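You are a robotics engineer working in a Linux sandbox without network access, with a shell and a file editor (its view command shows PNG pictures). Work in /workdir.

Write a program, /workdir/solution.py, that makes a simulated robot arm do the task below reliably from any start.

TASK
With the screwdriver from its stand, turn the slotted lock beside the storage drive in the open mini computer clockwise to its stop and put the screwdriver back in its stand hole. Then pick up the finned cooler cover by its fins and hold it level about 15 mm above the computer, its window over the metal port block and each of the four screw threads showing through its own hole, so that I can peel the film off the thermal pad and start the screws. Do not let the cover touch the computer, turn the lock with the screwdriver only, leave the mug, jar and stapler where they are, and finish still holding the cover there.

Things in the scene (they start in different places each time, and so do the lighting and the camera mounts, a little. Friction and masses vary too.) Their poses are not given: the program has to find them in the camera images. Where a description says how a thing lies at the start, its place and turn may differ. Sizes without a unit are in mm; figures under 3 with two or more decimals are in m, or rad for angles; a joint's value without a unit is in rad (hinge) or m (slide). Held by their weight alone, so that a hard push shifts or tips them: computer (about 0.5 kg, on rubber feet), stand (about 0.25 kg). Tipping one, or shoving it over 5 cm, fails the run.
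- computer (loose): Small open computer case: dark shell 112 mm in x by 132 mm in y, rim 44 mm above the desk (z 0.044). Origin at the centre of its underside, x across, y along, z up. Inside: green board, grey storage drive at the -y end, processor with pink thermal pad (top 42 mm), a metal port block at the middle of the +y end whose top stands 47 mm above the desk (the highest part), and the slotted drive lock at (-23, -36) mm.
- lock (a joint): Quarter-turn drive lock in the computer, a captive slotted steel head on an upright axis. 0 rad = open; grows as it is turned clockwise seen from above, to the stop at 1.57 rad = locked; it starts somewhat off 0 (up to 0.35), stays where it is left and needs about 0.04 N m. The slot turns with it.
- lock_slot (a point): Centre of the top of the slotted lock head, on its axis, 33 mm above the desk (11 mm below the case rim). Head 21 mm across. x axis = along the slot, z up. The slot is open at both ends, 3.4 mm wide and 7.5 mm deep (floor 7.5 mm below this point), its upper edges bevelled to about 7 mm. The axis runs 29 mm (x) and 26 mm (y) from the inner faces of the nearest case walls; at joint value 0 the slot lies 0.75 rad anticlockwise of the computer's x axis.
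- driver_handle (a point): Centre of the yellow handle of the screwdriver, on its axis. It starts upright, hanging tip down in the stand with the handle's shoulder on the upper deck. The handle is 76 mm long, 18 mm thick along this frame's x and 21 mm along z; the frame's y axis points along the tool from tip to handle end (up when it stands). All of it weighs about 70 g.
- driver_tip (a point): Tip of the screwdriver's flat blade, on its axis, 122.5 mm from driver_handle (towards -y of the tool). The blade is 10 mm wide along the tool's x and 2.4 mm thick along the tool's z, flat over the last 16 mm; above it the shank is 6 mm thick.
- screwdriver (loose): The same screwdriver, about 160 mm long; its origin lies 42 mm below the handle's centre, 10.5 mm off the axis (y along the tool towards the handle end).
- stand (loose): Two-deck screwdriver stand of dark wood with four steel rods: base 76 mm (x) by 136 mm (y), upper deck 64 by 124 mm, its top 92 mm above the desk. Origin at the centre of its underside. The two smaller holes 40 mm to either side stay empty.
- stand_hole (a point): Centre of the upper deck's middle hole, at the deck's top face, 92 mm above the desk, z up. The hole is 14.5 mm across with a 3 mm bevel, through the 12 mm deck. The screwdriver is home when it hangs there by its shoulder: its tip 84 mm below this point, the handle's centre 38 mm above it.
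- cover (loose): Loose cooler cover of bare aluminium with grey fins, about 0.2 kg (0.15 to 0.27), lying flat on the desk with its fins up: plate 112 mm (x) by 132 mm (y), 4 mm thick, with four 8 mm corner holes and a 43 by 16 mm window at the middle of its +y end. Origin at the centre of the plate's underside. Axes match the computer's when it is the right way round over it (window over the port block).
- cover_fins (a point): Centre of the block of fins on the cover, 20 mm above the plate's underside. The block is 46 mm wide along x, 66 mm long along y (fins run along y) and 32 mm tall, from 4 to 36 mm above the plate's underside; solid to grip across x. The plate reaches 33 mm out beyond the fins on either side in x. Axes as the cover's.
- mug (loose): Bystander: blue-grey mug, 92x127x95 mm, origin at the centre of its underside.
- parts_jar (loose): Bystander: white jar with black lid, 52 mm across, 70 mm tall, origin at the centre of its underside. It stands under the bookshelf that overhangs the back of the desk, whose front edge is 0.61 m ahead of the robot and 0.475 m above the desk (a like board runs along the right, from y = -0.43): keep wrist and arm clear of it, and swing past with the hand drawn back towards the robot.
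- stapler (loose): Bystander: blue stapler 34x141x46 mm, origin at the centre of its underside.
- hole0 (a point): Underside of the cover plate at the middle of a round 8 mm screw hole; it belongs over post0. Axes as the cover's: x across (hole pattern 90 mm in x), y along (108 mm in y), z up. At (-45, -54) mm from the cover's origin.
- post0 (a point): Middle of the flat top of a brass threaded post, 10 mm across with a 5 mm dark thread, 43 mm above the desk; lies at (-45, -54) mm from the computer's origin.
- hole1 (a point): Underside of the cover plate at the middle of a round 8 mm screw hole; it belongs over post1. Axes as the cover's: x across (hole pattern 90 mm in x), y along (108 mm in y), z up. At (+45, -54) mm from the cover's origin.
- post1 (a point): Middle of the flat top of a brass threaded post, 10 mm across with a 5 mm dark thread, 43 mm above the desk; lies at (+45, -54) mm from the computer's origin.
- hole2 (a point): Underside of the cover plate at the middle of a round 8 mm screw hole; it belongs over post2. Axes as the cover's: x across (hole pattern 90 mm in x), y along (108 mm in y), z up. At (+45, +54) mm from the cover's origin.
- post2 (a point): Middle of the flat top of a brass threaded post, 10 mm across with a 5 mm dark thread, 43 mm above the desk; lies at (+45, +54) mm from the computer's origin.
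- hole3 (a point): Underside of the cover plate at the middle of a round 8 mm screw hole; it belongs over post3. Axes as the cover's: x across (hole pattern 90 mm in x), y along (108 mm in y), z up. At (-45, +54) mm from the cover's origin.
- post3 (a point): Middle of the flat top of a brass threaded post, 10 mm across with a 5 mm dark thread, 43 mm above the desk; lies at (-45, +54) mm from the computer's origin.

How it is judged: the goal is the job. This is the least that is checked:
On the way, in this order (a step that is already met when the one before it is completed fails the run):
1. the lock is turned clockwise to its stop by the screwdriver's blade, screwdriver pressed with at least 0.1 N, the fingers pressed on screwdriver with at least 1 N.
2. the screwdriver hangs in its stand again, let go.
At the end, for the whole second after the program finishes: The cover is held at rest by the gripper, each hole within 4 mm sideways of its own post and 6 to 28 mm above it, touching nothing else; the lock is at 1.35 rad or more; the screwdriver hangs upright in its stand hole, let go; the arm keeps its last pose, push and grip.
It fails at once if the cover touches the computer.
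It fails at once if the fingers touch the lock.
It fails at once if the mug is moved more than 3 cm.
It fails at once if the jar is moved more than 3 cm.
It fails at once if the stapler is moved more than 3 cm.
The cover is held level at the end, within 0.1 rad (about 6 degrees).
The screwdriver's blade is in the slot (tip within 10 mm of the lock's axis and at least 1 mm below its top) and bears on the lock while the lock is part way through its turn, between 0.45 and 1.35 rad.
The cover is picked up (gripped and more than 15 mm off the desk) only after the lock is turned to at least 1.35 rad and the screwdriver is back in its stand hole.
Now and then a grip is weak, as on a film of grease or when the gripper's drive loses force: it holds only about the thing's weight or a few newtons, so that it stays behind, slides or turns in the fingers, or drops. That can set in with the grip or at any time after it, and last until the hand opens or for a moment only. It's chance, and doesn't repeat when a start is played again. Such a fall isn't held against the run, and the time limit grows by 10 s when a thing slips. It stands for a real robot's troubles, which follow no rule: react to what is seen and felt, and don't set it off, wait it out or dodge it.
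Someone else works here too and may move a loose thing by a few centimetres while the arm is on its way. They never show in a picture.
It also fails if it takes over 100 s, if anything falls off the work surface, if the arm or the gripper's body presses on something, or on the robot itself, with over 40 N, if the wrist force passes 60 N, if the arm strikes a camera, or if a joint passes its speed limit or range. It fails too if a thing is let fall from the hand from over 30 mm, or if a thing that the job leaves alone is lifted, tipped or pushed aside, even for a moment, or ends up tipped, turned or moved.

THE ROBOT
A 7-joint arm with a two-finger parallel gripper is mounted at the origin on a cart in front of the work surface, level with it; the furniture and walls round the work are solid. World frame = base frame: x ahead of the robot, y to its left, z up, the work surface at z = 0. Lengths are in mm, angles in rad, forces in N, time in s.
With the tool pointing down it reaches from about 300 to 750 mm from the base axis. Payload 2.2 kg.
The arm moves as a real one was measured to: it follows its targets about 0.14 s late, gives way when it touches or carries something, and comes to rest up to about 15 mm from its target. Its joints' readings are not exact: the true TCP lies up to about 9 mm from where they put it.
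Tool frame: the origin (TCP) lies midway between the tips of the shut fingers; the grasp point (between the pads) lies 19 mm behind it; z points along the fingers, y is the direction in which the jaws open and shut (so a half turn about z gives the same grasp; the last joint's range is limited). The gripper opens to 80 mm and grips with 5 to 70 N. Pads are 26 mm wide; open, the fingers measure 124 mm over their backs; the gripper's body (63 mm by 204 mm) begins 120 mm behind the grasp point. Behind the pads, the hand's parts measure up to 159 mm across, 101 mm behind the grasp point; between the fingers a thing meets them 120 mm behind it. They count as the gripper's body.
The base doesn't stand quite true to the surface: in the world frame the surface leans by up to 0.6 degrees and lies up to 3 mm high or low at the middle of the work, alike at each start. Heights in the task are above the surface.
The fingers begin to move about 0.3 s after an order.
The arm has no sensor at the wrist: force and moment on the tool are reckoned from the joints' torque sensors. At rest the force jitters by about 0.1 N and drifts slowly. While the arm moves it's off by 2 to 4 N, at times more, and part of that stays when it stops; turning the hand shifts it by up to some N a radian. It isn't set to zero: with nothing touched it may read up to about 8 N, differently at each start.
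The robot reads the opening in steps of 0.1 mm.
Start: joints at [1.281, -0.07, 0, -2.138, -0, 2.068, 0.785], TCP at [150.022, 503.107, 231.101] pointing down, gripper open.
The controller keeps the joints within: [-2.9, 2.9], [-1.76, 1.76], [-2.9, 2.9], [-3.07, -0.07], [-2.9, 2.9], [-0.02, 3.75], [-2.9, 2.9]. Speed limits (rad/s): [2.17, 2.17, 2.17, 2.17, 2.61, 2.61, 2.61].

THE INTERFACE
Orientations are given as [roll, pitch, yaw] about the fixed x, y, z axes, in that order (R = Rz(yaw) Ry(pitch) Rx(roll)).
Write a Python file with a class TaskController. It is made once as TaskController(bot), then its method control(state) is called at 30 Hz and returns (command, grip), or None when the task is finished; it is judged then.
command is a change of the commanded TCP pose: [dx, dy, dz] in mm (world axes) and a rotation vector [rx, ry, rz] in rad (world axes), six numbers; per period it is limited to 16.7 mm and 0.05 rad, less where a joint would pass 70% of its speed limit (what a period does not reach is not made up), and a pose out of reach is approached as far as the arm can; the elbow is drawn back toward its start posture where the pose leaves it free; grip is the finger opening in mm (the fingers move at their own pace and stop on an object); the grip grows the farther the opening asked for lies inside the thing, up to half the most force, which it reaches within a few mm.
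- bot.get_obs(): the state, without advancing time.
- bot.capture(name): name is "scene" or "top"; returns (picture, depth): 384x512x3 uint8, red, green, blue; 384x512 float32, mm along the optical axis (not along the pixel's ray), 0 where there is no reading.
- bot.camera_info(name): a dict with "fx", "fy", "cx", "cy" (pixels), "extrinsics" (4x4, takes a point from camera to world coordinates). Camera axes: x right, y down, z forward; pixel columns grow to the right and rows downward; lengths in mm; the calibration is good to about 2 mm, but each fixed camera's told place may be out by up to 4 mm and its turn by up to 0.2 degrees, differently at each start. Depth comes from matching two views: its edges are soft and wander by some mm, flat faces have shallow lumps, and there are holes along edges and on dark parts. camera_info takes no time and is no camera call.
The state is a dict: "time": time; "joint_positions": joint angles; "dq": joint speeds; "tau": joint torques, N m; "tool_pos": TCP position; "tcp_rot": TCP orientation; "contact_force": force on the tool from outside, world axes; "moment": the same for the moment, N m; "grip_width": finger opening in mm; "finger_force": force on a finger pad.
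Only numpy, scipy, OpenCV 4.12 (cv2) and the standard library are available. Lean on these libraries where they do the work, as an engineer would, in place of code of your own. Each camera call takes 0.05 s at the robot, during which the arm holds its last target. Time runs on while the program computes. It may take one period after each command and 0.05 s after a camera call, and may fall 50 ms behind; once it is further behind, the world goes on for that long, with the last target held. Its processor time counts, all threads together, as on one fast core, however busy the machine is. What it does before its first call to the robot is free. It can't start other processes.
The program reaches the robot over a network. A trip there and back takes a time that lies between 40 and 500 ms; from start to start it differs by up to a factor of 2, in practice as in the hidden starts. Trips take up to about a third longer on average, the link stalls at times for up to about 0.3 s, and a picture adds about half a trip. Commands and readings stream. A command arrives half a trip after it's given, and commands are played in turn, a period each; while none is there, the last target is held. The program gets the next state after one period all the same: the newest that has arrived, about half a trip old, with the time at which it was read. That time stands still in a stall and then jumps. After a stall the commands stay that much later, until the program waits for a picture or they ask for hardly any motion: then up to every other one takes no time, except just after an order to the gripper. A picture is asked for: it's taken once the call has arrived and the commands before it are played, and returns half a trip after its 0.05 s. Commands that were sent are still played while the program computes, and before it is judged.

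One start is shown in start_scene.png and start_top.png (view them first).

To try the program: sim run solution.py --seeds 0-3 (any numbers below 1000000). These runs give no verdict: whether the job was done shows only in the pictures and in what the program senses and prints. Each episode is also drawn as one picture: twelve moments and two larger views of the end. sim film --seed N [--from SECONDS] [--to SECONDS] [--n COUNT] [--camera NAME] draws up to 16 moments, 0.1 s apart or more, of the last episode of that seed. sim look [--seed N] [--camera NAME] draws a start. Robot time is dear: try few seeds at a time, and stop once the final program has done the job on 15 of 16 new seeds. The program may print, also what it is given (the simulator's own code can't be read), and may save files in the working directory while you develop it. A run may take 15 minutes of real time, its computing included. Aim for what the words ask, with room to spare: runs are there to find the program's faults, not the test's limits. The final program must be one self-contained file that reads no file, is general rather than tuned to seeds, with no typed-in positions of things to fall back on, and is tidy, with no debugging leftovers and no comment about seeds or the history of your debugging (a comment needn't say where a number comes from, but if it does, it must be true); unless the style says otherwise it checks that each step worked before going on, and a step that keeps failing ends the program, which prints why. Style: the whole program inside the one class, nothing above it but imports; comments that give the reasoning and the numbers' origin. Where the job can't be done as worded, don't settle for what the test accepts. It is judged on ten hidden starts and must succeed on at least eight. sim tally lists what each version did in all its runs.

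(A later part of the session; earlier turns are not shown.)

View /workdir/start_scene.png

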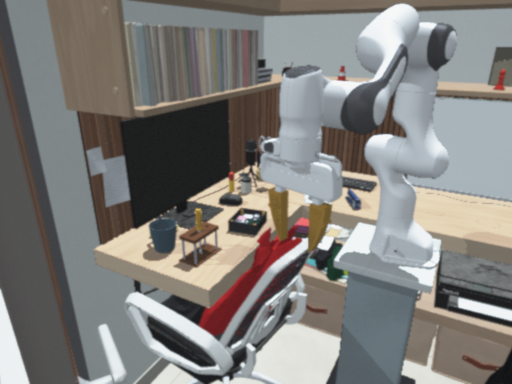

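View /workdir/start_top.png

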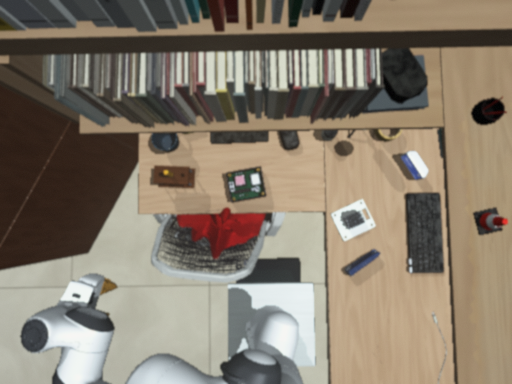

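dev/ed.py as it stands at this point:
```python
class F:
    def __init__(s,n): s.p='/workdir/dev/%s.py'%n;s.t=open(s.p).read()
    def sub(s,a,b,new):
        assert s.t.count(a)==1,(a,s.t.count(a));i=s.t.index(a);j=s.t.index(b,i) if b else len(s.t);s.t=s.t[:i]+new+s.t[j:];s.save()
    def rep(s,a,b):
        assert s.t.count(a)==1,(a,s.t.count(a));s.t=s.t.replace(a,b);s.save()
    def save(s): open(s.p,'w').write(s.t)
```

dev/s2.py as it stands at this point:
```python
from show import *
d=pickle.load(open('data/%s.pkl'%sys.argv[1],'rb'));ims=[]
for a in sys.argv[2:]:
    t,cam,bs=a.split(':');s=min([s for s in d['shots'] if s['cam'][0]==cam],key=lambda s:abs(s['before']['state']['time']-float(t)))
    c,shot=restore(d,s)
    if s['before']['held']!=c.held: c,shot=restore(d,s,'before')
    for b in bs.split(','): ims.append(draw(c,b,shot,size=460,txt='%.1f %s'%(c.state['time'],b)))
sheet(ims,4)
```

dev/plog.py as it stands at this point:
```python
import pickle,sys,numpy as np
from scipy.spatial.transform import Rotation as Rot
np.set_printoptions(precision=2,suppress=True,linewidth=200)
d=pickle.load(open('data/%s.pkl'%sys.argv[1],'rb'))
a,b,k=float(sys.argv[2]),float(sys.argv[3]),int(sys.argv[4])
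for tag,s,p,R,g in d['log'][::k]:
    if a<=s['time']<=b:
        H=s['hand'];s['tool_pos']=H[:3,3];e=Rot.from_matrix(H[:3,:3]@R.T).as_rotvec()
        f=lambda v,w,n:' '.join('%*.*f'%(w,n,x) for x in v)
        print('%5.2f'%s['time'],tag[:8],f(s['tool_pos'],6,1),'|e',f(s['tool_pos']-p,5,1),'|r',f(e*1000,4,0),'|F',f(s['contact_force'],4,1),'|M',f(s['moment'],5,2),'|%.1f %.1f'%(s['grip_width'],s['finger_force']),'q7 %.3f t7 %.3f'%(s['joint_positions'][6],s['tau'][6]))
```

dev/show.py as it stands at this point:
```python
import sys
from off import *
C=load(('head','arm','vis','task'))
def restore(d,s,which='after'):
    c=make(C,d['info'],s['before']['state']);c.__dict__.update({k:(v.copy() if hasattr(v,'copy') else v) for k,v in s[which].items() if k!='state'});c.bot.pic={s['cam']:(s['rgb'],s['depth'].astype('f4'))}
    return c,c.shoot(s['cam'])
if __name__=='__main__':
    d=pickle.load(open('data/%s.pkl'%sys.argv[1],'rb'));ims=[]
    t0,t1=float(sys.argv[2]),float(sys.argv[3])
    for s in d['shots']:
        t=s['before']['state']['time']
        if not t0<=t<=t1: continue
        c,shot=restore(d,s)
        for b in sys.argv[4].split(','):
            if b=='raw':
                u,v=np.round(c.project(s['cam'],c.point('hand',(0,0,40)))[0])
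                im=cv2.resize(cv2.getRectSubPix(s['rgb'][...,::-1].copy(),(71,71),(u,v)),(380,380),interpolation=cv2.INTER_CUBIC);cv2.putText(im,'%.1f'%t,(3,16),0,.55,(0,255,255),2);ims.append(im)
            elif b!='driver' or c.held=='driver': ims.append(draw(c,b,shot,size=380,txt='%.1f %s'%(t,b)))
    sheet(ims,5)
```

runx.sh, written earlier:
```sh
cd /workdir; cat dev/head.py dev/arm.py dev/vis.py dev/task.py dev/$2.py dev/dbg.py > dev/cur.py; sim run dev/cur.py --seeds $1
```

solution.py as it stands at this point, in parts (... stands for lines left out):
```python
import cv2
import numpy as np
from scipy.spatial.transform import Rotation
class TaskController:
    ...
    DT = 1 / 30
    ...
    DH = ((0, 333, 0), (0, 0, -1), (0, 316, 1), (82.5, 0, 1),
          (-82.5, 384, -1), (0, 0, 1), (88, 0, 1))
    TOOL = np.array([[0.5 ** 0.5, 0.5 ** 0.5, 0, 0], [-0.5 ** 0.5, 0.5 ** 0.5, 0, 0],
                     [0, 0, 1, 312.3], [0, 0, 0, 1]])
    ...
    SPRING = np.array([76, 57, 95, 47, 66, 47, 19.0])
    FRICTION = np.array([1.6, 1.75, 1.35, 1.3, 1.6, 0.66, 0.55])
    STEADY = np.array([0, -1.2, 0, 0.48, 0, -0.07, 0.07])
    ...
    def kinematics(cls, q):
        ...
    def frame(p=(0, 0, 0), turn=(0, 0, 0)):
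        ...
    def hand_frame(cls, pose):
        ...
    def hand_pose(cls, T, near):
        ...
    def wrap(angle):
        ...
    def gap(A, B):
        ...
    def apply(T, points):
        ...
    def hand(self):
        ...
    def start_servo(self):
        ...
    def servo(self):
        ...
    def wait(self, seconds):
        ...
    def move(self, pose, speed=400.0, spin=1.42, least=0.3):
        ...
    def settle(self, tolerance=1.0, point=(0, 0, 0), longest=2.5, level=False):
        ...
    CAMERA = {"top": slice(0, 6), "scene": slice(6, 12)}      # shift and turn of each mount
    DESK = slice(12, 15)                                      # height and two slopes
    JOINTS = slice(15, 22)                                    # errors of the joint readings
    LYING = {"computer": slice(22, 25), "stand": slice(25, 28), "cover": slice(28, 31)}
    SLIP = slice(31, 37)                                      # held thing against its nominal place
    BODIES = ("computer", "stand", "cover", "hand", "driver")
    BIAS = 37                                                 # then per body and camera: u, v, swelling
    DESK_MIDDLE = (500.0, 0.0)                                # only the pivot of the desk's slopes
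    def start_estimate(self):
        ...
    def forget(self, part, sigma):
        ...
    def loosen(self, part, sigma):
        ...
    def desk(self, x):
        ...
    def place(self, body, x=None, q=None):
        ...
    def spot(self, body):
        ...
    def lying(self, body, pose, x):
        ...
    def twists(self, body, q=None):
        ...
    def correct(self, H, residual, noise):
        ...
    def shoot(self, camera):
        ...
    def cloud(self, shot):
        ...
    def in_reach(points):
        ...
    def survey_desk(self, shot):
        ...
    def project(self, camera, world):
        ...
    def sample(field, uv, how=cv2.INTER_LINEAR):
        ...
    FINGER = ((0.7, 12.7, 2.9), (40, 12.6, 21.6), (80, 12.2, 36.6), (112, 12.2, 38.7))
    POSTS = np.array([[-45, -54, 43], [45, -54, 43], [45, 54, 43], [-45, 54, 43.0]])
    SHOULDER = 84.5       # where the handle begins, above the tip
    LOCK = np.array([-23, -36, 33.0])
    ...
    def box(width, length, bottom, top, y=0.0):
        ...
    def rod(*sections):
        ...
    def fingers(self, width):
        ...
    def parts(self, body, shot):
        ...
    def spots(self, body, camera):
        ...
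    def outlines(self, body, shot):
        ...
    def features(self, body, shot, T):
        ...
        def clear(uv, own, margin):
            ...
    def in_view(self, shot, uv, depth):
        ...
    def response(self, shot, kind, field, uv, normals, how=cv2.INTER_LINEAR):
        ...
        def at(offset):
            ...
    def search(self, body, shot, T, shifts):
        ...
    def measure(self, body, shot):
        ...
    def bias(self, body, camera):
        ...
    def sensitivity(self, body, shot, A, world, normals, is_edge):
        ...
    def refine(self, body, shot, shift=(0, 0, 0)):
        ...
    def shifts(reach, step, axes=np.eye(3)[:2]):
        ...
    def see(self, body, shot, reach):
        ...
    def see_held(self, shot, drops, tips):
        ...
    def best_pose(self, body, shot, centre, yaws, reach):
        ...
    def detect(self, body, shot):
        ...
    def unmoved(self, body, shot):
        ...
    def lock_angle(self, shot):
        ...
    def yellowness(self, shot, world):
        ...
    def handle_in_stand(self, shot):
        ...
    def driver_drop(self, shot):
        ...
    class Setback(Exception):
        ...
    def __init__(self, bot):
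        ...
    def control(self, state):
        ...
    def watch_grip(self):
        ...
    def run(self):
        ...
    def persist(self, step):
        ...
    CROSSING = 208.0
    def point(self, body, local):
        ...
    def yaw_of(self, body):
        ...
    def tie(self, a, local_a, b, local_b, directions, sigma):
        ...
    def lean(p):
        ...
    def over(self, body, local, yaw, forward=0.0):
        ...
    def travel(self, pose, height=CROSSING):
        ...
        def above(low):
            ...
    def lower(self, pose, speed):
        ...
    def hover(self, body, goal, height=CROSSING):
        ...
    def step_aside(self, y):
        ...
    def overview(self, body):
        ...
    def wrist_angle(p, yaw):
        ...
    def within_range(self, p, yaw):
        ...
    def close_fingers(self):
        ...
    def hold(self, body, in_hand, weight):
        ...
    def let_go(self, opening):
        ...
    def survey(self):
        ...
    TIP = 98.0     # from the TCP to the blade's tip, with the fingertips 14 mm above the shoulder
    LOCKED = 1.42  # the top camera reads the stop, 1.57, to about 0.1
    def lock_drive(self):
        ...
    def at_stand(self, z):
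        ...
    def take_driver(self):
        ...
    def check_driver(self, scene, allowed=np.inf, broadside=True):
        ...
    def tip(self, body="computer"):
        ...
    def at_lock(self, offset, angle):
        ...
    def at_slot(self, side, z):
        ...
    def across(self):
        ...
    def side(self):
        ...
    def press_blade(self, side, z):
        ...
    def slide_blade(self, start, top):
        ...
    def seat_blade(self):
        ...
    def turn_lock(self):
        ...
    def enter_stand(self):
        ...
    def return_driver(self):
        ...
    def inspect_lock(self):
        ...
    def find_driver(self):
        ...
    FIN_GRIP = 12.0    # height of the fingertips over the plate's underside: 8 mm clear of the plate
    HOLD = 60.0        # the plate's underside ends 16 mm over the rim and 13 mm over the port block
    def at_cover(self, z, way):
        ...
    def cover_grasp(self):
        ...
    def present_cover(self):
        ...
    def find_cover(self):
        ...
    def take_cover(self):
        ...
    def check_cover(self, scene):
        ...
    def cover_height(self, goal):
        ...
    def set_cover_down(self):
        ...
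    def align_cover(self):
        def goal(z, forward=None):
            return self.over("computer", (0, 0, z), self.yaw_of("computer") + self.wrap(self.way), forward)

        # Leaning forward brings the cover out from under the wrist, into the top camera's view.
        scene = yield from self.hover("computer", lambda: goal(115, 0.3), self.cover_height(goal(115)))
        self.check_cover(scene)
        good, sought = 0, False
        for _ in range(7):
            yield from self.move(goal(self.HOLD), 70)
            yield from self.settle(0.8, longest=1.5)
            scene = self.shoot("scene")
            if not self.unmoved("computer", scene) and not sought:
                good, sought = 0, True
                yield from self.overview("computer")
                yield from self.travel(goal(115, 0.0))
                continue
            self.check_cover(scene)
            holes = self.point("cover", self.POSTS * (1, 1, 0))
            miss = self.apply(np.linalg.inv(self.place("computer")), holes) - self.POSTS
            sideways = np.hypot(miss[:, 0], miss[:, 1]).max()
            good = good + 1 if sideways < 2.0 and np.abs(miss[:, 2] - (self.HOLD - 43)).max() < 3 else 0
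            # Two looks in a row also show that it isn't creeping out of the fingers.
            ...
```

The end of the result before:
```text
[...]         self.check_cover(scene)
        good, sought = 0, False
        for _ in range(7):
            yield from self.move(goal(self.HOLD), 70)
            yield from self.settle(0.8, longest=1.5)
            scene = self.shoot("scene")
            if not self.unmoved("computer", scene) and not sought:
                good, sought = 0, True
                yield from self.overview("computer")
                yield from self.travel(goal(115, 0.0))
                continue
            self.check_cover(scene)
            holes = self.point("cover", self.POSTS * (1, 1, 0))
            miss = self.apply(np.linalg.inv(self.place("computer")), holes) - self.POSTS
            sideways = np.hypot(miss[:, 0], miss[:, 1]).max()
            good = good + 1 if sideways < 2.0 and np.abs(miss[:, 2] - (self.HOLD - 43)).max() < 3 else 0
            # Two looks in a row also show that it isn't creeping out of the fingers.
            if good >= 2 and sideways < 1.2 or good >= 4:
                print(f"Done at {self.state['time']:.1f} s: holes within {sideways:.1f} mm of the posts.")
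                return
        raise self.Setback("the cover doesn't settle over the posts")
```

```bash
cd /workdir/dev; python3 - <<'E'
from ed import F
t=F('task')
t.rep('''            good = good + 1 if sideways < 2.0 and np.abs(miss[:, 2] - (self.HOLD - 43)).max() < 3 else 0
''','''            upright = np.abs(miss[:, 2] - (self.HOLD - 43)).max()
            good = good + 1 if sideways < 2.0 and upright < 3 and not self.weak else 0
''')
E
cat > x3.py <<'E'

_U=TaskController
class TaskController(_U):
    def take_driver(self):
        self.x[25:28]+=(18,-20,.1)
        yield from super().take_driver()
    def return_driver(self):
        self.x[25:28]+=(-10,19,-.05)
        yield from super().return_driver()
    def take_cover(self):
        self.x[28:31]+=(9,-18,.0)
        return (yield from super().take_cover())
    def align_cover(self):
        self.x[22:25]+=(-7,14,0)
        yield from super().align_cover()
E
cat > x4.py <<'E'

_U=TaskController
class TaskController(_U):
    n=0;drop=None
    def run(self):
        yield from self.survey()
        yield from self.persist(self.present_cover)
    def cover_grasp(self):
        way,turn=super().cover_grasp()
        return (way,0.5) if self.n==0 else (way,turn)
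    def set_cover_down(self):
        self.n+=1
        yield from super().set_cover_down()
    def align_cover(self):
        if self.drop is None: self.drop=self.state['time']+2.0
        yield from super().align_cover()
    def control(self,s):
        r=super().control(s)
        if r and self.drop and 0<s['time']-self.drop<.12: return r[0],60.
        return r
E
cd ..; bash dev/runx.sh 12 x3 | grep -v "   top\|held\|shank"; bash dev/runx.sh 13 x4 | grep -v "   top\|shank"
```

```text
seed 12: ran (42.16 s, 0.42 s of it while the program computed)
  peaks (forces smoothed over 0.04 s; joint_speed as a share of its limit): {'wrist_N': 6.57, 'joint_speed': 0.52}
  printed:
      0.3 found [ 487.37 -310.81   -0.04  501.45  -40.68    0.17  489.81  198.07   -0.11] 0.27
      8.5 unmoved stand 0.315 0.666 0.85 [-18.26  19.16  -0.1 ]
     10.3 overview stand [-18.01  20.01  -0.23]
     12.1 unmoved stand 0.681 0.681 0.9 [-0.43  0.31 -0.01]
     14.4 closed 16.16
     16.6 driver False -1.5 [-0.26 -0.   -1.34  0.   -0.11  0.  ]
     19.8 unmoved computer 0.691 0.691 0.947 [ 0.47 -0.48 -0.  ]
     19.8 driver False -1.5 [-0.35 -0.   -1.37  0.   -0.27 -0.  ]
     22.2 pressed -1.626 [ 0.67 -1.49 -6.14]
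     25.2 turned [ 0.76 -1.81 -6.72]
     29.6 unmoved stand 0.685 0.854 0.931 [  9.24 -17.71   0.04]
     31.4 overview stand [  9.98 -18.92   0.17]
     33.7 unmoved stand 0.854 0.854 0.893 [-0.2   0.67 -0.  ]
     33.7 driver False -1.5 [-0.61  0.05 -1.23 -0.01 -0.17 -0.  ]
    At 38.8 s: the screwdriver isn't hanging in its stand
    Stopped: the screwdriver has fallen, and this program can't stand it up again
    LOG r61739
seed 12 drawn, picture: /workdir/pics/film_57_12.png
1 run
seed 13: ran (30.22 s, 0.64 s of it while the program computed)
  peaks (forces smoothed over 0.04 s; joint_speed as a share of its limit): {'wrist_N': 7.27, 'joint_speed': 0.46}; upsets: ['computer was moved 32 mm at 26.0 s']
  printed:
      0.4 found [ 497.01 -225.54   -0.12  545.58  126.89    0.19  505.06  311.17    2.72] 0.039
      9.4 unmoved cover 0.901 0.901 1.0 [-0.7  -0.01 -0.01]
     12.8 closed 43.935
     13.0 FALTER 17.872 44.642
     14.0    held cover 1.0 1.0 [1.94 0.01]
     18.2 unmoved cover 0.914 0.914 1.0 [ 1.69 -0.73  0.  ]
     20.7 closed 43.733
     22.0    held cover 1.0 1.0 [-0.18  0.  ]
     24.8 FALTER 17.164 44.642
    At 25.2 s: the cover slipped out of the fingers
    Stopped: the cover has fallen and isn't lying flat in view
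    LOG r80024
seed 13 drawn, picture: /workdir/pics/film_58_13.png
1 run
```

```bash
cd /workdir; python3 dev/s2.py r61739 10.3:t:stand 33.7:s:driver 38.8:s:stand 41:t:stand; python3 dev/plog.py r61739 33.7 38.8 6 | cut -c1-130
```

View /workdir/pics/a.png

View /workdir/pics/film_58_13.png

```text
33.91 free  500.8  -40.0  208.2 |e   0.1   0.0   8.8 |r    1   -5   -0 |F  1.4  3.5 -1.8 |M -0.99  0.35 -0.35 |16.2 35.0 q7 0.266 
34.11 free  500.5  -39.9  202.6 |e  -0.1   0.1   4.3 |r   -0   -1    0 |F  1.2  3.6 -2.1 |M -1.00  0.30 -0.29 |16.2 35.0 q7 0.266 
34.30 free  500.0  -39.9  196.6 |e  -0.6   0.2   2.3 |r   -0    4    0 |F -0.5  3.7 -0.8 |M -0.75 -0.08  0.04 |16.2 35.0 q7 0.266 
34.50 free  500.8  -39.9  195.2 |e   0.0   0.2  11.8 |r   -0    2    0 |F  0.3  1.5 -0.9 |M -0.36  0.08 -0.06 |16.2 35.0 q7 0.266 
34.68 free  501.0  -39.9  189.0 |e   0.1   0.3  17.3 |r   -0   -0   -0 |F  1.0  3.6 -0.2 |M -0.70  0.28 -0.26 |16.2 35.0 q7 0.266 
34.91 free  500.7  -39.9  174.9 |e  -0.2   0.3  11.9 |r   -0    1   -1 |F  0.4  2.6  0.4 |M -0.32  0.16 -0.12 |16.2 35.0 q7 0.266 
35.10 free  500.6  -40.0  164.3 |e  -0.3   0.3   5.3 |r   -1    2   -1 |F  1.5  2.6 -1.3 |M -0.59  0.38 -0.34 |16.2 35.0 q7 0.266 
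35.30 free  500.7  -40.0  158.2 |e  -0.2   0.2  -0.1 |r   -1    3   -2 |F  0.2  2.1 -1.5 |M -0.54  0.07 -0.08 |16.2 35.0 q7 0.266 
35.51 free  501.0  -40.0  156.8 |e  -0.1   0.3  17.7 |r   -0    2   -1 |F  1.0  3.6 -1.1 |M -0.88  0.25 -0.24 |16.2 35.0 q7 0.265 
35.70 free  501.8  -39.9  150.1 |e   0.6   0.6  33.5 |r    0   -4   -1 |F  1.1  3.9  1.7 |M -0.59  0.32 -0.28 |16.2 35.0 q7 0.263 
35.89 free  500.8  -39.9  126.3 |e  -0.5   0.6  15.0 |r   -0   -4   -0 |F -0.3  3.0 -1.5 |M -0.67  0.02 -0.02 |16.2 35.0 q7 0.262 
36.10 press  500.0  -40.2  107.6 |e  -1.3   0.3   2.0 |r   -1    4   -0 |F  0.2  3.1 -1.3 |M -0.62  0.08 -0.08 |16.2 35.0 q7 0.262
36.30 press  500.9  -40.2  105.1 |e  -0.4   0.3   3.7 |r   -0    3   -0 |F  0.9  4.8 -0.6 |M -1.03  0.22 -0.24 |16.2 35.0 q7 0.261
36.33 press  501.1  -40.2  104.8 |e  -0.2   0.3   3.5 |r   -0    2   -0 |F  1.0  5.4 -1.2 |M -1.28  0.23 -0.27 |16.2 35.0 q7 0.261
36.68 press  502.4  -40.3  103.9 |e   1.0   0.2   2.5 |r   -0   -3   -0 |F  0.8  2.9  2.0 |M -0.51  0.47 -0.27 |16.2 35.0 q7 0.260
36.91 press  502.5  -40.3  103.9 |e   1.1   0.2   2.5 |r   -0   -3   -0 |F  0.9  2.9  1.6 |M -0.62  0.48 -0.30 |16.2 35.0 q7 0.260
37.10 press  502.2  -40.3  103.5 |e   0.9   0.3   2.2 |r   -0   -3    1 |F  0.7  3.4  1.0 |M -0.54  0.20 -0.19 |22.4 0.0 q7 0.259 
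37.31 press  500.8  -40.1  101.2 |e  -0.6   0.4  -0.1 |r    0    2    3 |F  1.7  2.1  0.8 |M -0.26  0.42 -0.34 |42.6 0.0 q7 0.258 
37.50 free  500.5  -40.0  100.7 |e  -0.6   0.5 -19.7 |r    0    4    3 |F  1.4  2.0  0.6 |M -0.24  0.36 -0.29 |58.8 0.0 q7 0.257 t
37.69 free  500.7  -40.3  100.7 |e   0.1   0.1 -61.7 |r   -0    4    2 |F  1.5  1.6  0.5 |M -0.23  0.40 -0.33 |60.0 0.0 q7 0.257 t
37.90 free  501.4  -40.5  105.4 |e   1.1  -0.1 -86.5 |r   -0    7    1 |F  0.8  3.5 -3.6 |M -1.07  0.24 -0.24 |60.0 0.0 q7 0.258 t
38.10 free  503.6  -40.7  140.5 |e   3.5  -0.4 -59.0 |r    1   11   -0 |F  1.0  3.1 -0.9 |M -0.75  0.17 -0.20 |60.0 0.0 q7 0.258 t
38.29 free  503.7  -40.3  182.7 |e   3.5   0.1 -16.8 |r    2    1   -0 |F  0.1  4.6  0.8 |M -1.04  0.03 -0.10 |60.0 0.0 q7 0.258 t
```

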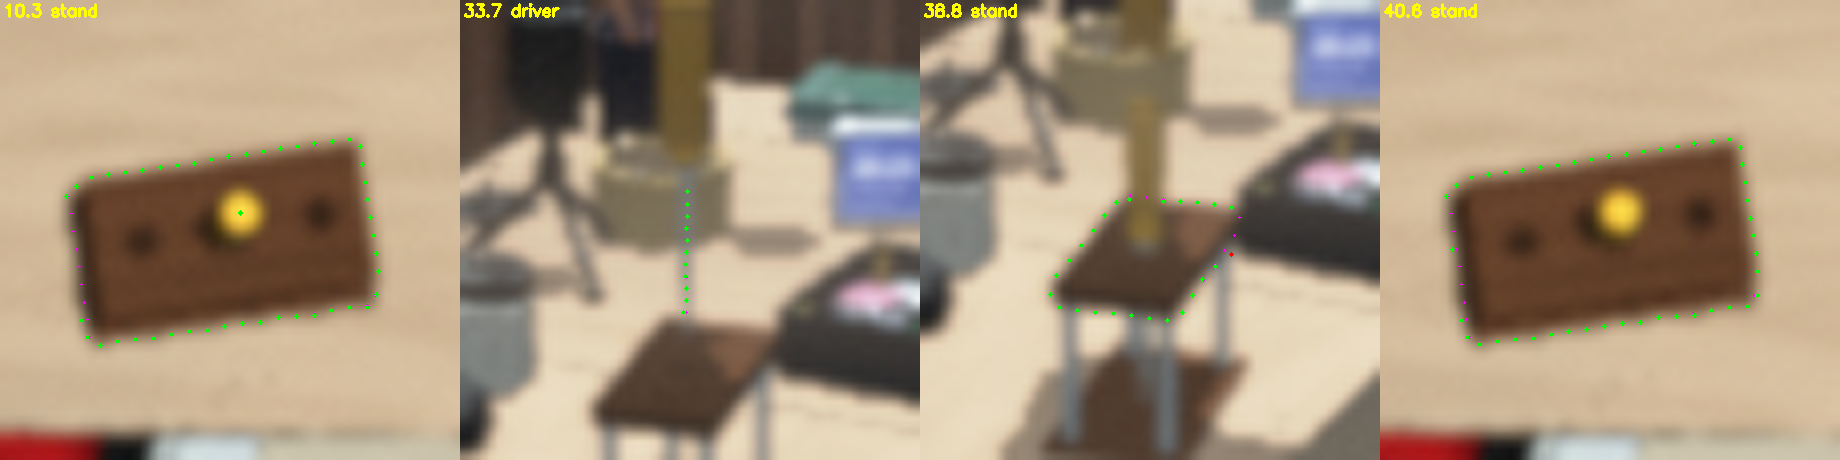

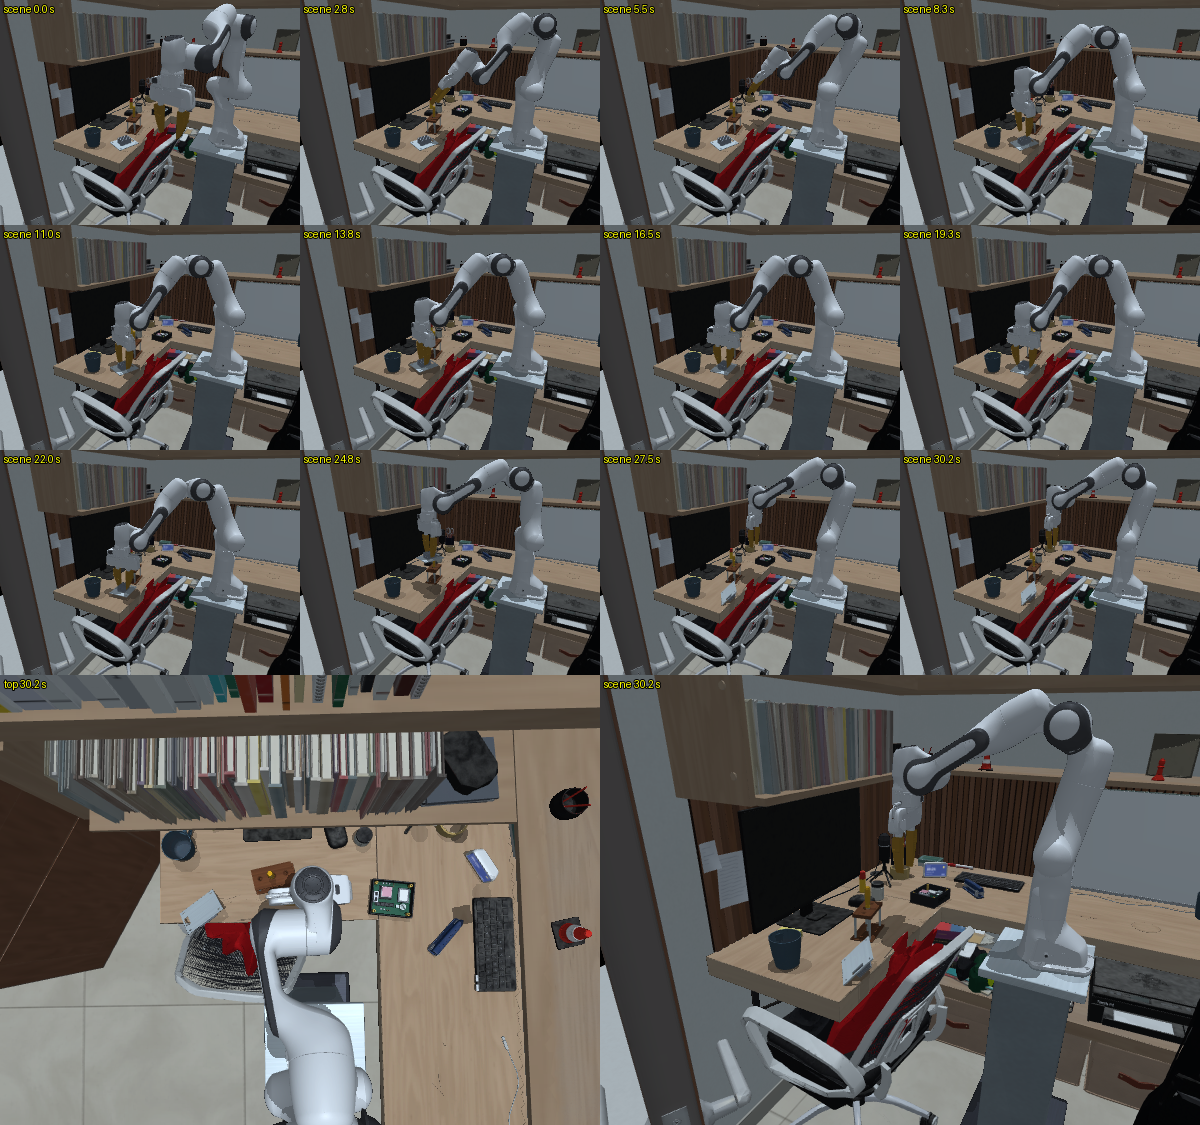

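```bash
cd /workdir/dev; cat > t20.py <<'E'
from show import *
for f in sorted(glob.glob('../data/r*.pkl')):
    d=pickle.load(open(f,'rb'));S=d['shots'];seen=set()
    for i,s in enumerate(S):
        if s['cam']!='scene': continue
        k=(s['before']['held'],S[i-1]['before']['held'] if i else None)
        if k in seen or k[0]=='cover': continue
        seen.add(k);c,shot=restore(d,s);w=c.point('stand',np.outer(np.arange(102,155,4),(0,0,1)))
        if k==('driver',None): continue
        y=c.yellowness(shot,w);uv,z=c.project('scene',w);dz=c.sample(shot['depth'],uv,cv2.INTER_NEAREST)
        rgb=c.sample(shot['rgb'],uv)
        print(f[8:14],k,'y %.2f %.2f %.2f'%tuple(np.percentile(y,[15,50,85])),'g-b %.2f'%np.percentile((rgb[:,1]-rgb[:,2])/rgb.sum(1),20),'tint %.2f'%c.tint['scene'],np.where(dz>0,dz-z,999).astype(int))
E
python3 t20.py
```

```text
r31063 (None, None) y 0.26 0.27 0.28 g-b 0.18 tint 0.77 [ -2  10  10  22 999 999 999 999  17   7  29  22  17  18]
r31063 ('driver', 'driver') y 0.01 0.09 0.17 g-b 0.01 tint 0.77 [ 27  38  49  63 999 999 999 284 301 311 321 330 341 356]
r31063 (None, 'driver') y 0.26 0.27 0.28 g-b 0.18 tint 0.77 [ -2   0   2   9  20 999 999 999   8   6   8  14  13  12]
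r31063 (None, 'cover') y 0.26 0.27 0.27 g-b 0.18 tint 0.77 [-2  1  2 -2  0  0  3  0 -1  3  4  8  7 13]
r34323 (None, None) y 0.28 0.29 0.29 g-b 0.19 tint 0.74 [ 5  7  9 16 17 18 20 18 13  5 12 13  9 16]
r34323 ('driver', 'driver') y 0.04 0.04 0.19 g-b 0.02 tint 0.74 [ 19  24  40 999 999 999 999 260 283 300 325 346 364 384]
r34323 (None, 'driver') y 0.27 0.27 0.28 g-b 0.18 tint 0.74 [  0   0   6   9   9  12  13  11  10  16  24  23  36 999]
r42801 (None, None) y -0.01 -0.01 -0.01 g-b -0.00 tint 0.73 [-857 -872 -871 -875 -877 -877 -876 -878 -876 -875 -875 -873 -871 -873]
r42801 ('driver', 'driver') y -0.14 -0.09 -0.01 g-b -0.11 tint 0.73 [ 16  34 999 999 999 999 247 274 278 279 287 285 293 316]
r42801 (None, 'driver') y 0.23 0.24 0.25 g-b 0.15 tint 0.73 [  1   0  11  12 999 999 999 999 999 999 999  34  30  25]
r47895 (None, None) y 0.32 0.32 0.32 g-b 0.22 tint 0.76 [ 0 18 25 19 16  9  1  1  4  5  6  1  8 14]
r47895 ('driver', 'driver') y 0.09 0.10 0.20 g-b 0.05 tint 0.76 [ 28  35 999 999 999 999 278 295 303 316 320 333 342 345]
r47895 (None, 'driver') y 0.31 0.31 0.32 g-b 0.22 tint 0.76 [ 7 36 47 36  7  0 -3  4  0 12 11 12 10  7]
r61739 (None, None) y 0.18 0.20 0.23 g-b 0.12 tint 0.79 [  8   9   8  15  12  15 999 999 999 999   3 999 999 999]
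r61739 ('driver', 'driver') y 0.08 0.09 0.16 g-b 0.05 tint 0.79 [ 46  48 999 999 999 999 320 358 382 397 412 428 439 442]
r61739 (None, 'driver') y 0.18 0.20 0.22 g-b 0.12 tint 0.79 [ 20  22  27 999 999 999 999 999 999 999  19  16  31  57]
r66492 (None, None) y 0.28 0.28 0.29 g-b 0.20 tint 0.78 [ 21 999 999 999 999  76  78  81  76  38  31 999 999 999]
r66492 ('driver', 'driver') y 0.09 0.09 0.20 g-b 0.05 tint 0.78 [999 999 999 999 999 289 339 340 373 397 407 439 446 464]
r66492 (None, 'driver') y 0.26 0.27 0.28 g-b 0.18 tint 0.78 [  7 999 999 999 999 999 999 999 999 999 999 999 999 999]
r80024 (None, None) y 0.30 0.30 0.30 g-b 0.21 tint 0.77 [  5  14  17 999  19 999 999 999 999  28  30  36 999 999]
r80024 (None, 'cover') y -0.03 -0.03 -0.02 g-b -0.01 tint 0.77 [-222 -235 -236 -238 -238 -239 -240 -239 -238 -243 -241 -244 -239 -242]
r81254 (None, None) y 0.32 0.32 0.32 g-b 0.22 tint 0.74 [ 5  8  7  9 10 14  7  8  1 -1 -1 -1  8 11]
r81254 ('driver', 'driver') y -0.00 0.10 0.20 g-b 0.01 tint 0.74 [ 27  39  42  63 999 999 999 289 310 309 321 330 341 340]
r81254 (None, 'driver') y 0.31 0.32 0.32 g-b 0.22 tint 0.74 [-3 -1  1  6  4  7  6  4 -2 -3  4  5 15 20]
r82146 (None, None) y 0.28 0.29 0.29 g-b 0.19 tint 0.76 [ -6   1   4   4   5   2   2   8   6   8   4  10 999 999]
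r82146 ('driver', 'driver') y 0.07 0.10 0.19 g-b 0.04 tint 0.76 [ 21  29  47  61  88 999 999 999 309 317 327 337 339 363]
r82146 (None, 'driver') y 0.28 0.28 0.28 g-b 0.19 tint 0.76 [ -3   0   6   7   8  13 999 999 999 999 999 999  12 999]
r87663 (None, None) y 0.26 0.26 0.28 g-b 0.16 tint 0.73 [999 999 999 999 999 999 999 999 999 999 999 999 999   2]
r87663 ('driver', 'driver') y 0.10 0.11 0.21 g-b 0.05 tint 0.73 [ 17  40  65 103 999 212 256 999 999 363 364 389 408 421]
r87663 (None, 'driver') y 0.27 0.27 0.28 g-b 0.17 tint 0.73 [  0   0   6 999 999 999 999  13   9  11  22  26  45 999]
r87701 (None, None) y 0.25 0.26 0.26 g-b 0.17 tint 0.78 [  3   9   1  14  10  17 999 999  12  14  12  17  17  19]
r87701 ('driver', 'driver') y 0.01 0.05 0.18 g-b 0.01 tint 0.78 [ 44  86 999 999 286 309 322 325 318 324 325 325 327 327]
r87701 (None, 'driver') y 0.24 0.24 0.24 g-b 0.16 tint 0.78 [ 7  7  8 11 11 10  7  9  6  8  9  6 10 23]
r89854 (None, None) y 0.30 0.30 0.30 g-b 0.20 tint 0.77 [  0   9  11 999 999 999 999 999 999 999 999 999  26  30]
r89854 ('driver', 'driver') y -0.00 0.00 0.10 g-b 0.01 tint 0.77 [ 32 999 999 999 197 245 273 291 297 299 293 299 300 294]
r89854 (None, 'driver') y 0.27 0.28 0.28 g-b 0.19 tint 0.77 [  3  13 999  35 999 999 999 999 999  38  28 999  20  13]
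r9417. (None, None) y 0.31 0.31 0.31 g-b 0.21 tint 0.75 [-11  -5   0  -2  -6   0  -2   0  -3   2  -3  -4   1  13]
r9417. ('driver', 'driver') y 0.01 0.05 0.22 g-b 0.01 tint 0.75 [  9  28  34  60  82 999 999 999 999 285 304 323 337 348]
r9417. (None, 'driver') y 0.30 0.30 0.30 g-b 0.20 tint 0.75 [-15 -13 -13  -9  -6   7   9   1  -1  -5   3   8 999 999]
r96831 (None, None) y 0.30 0.31 0.31 g-b 0.21 tint 0.73 [  6  18  25  33  29  28 999 999 999 999 999 999 999 999]
r96831 ('driver', 'driver') y 0.11 0.11 0.18 g-b 0.06 tint 0.73 [ 24  41  73 999 999 999 999 355 386 412 435 441 459 463]
r96831 (None, 'driver') y 0.30 0.31 0.31 g-b 0.21 tint 0.73 [ -2   0  12  15  14  18  21  25 999 999 999 999 999 999]
```

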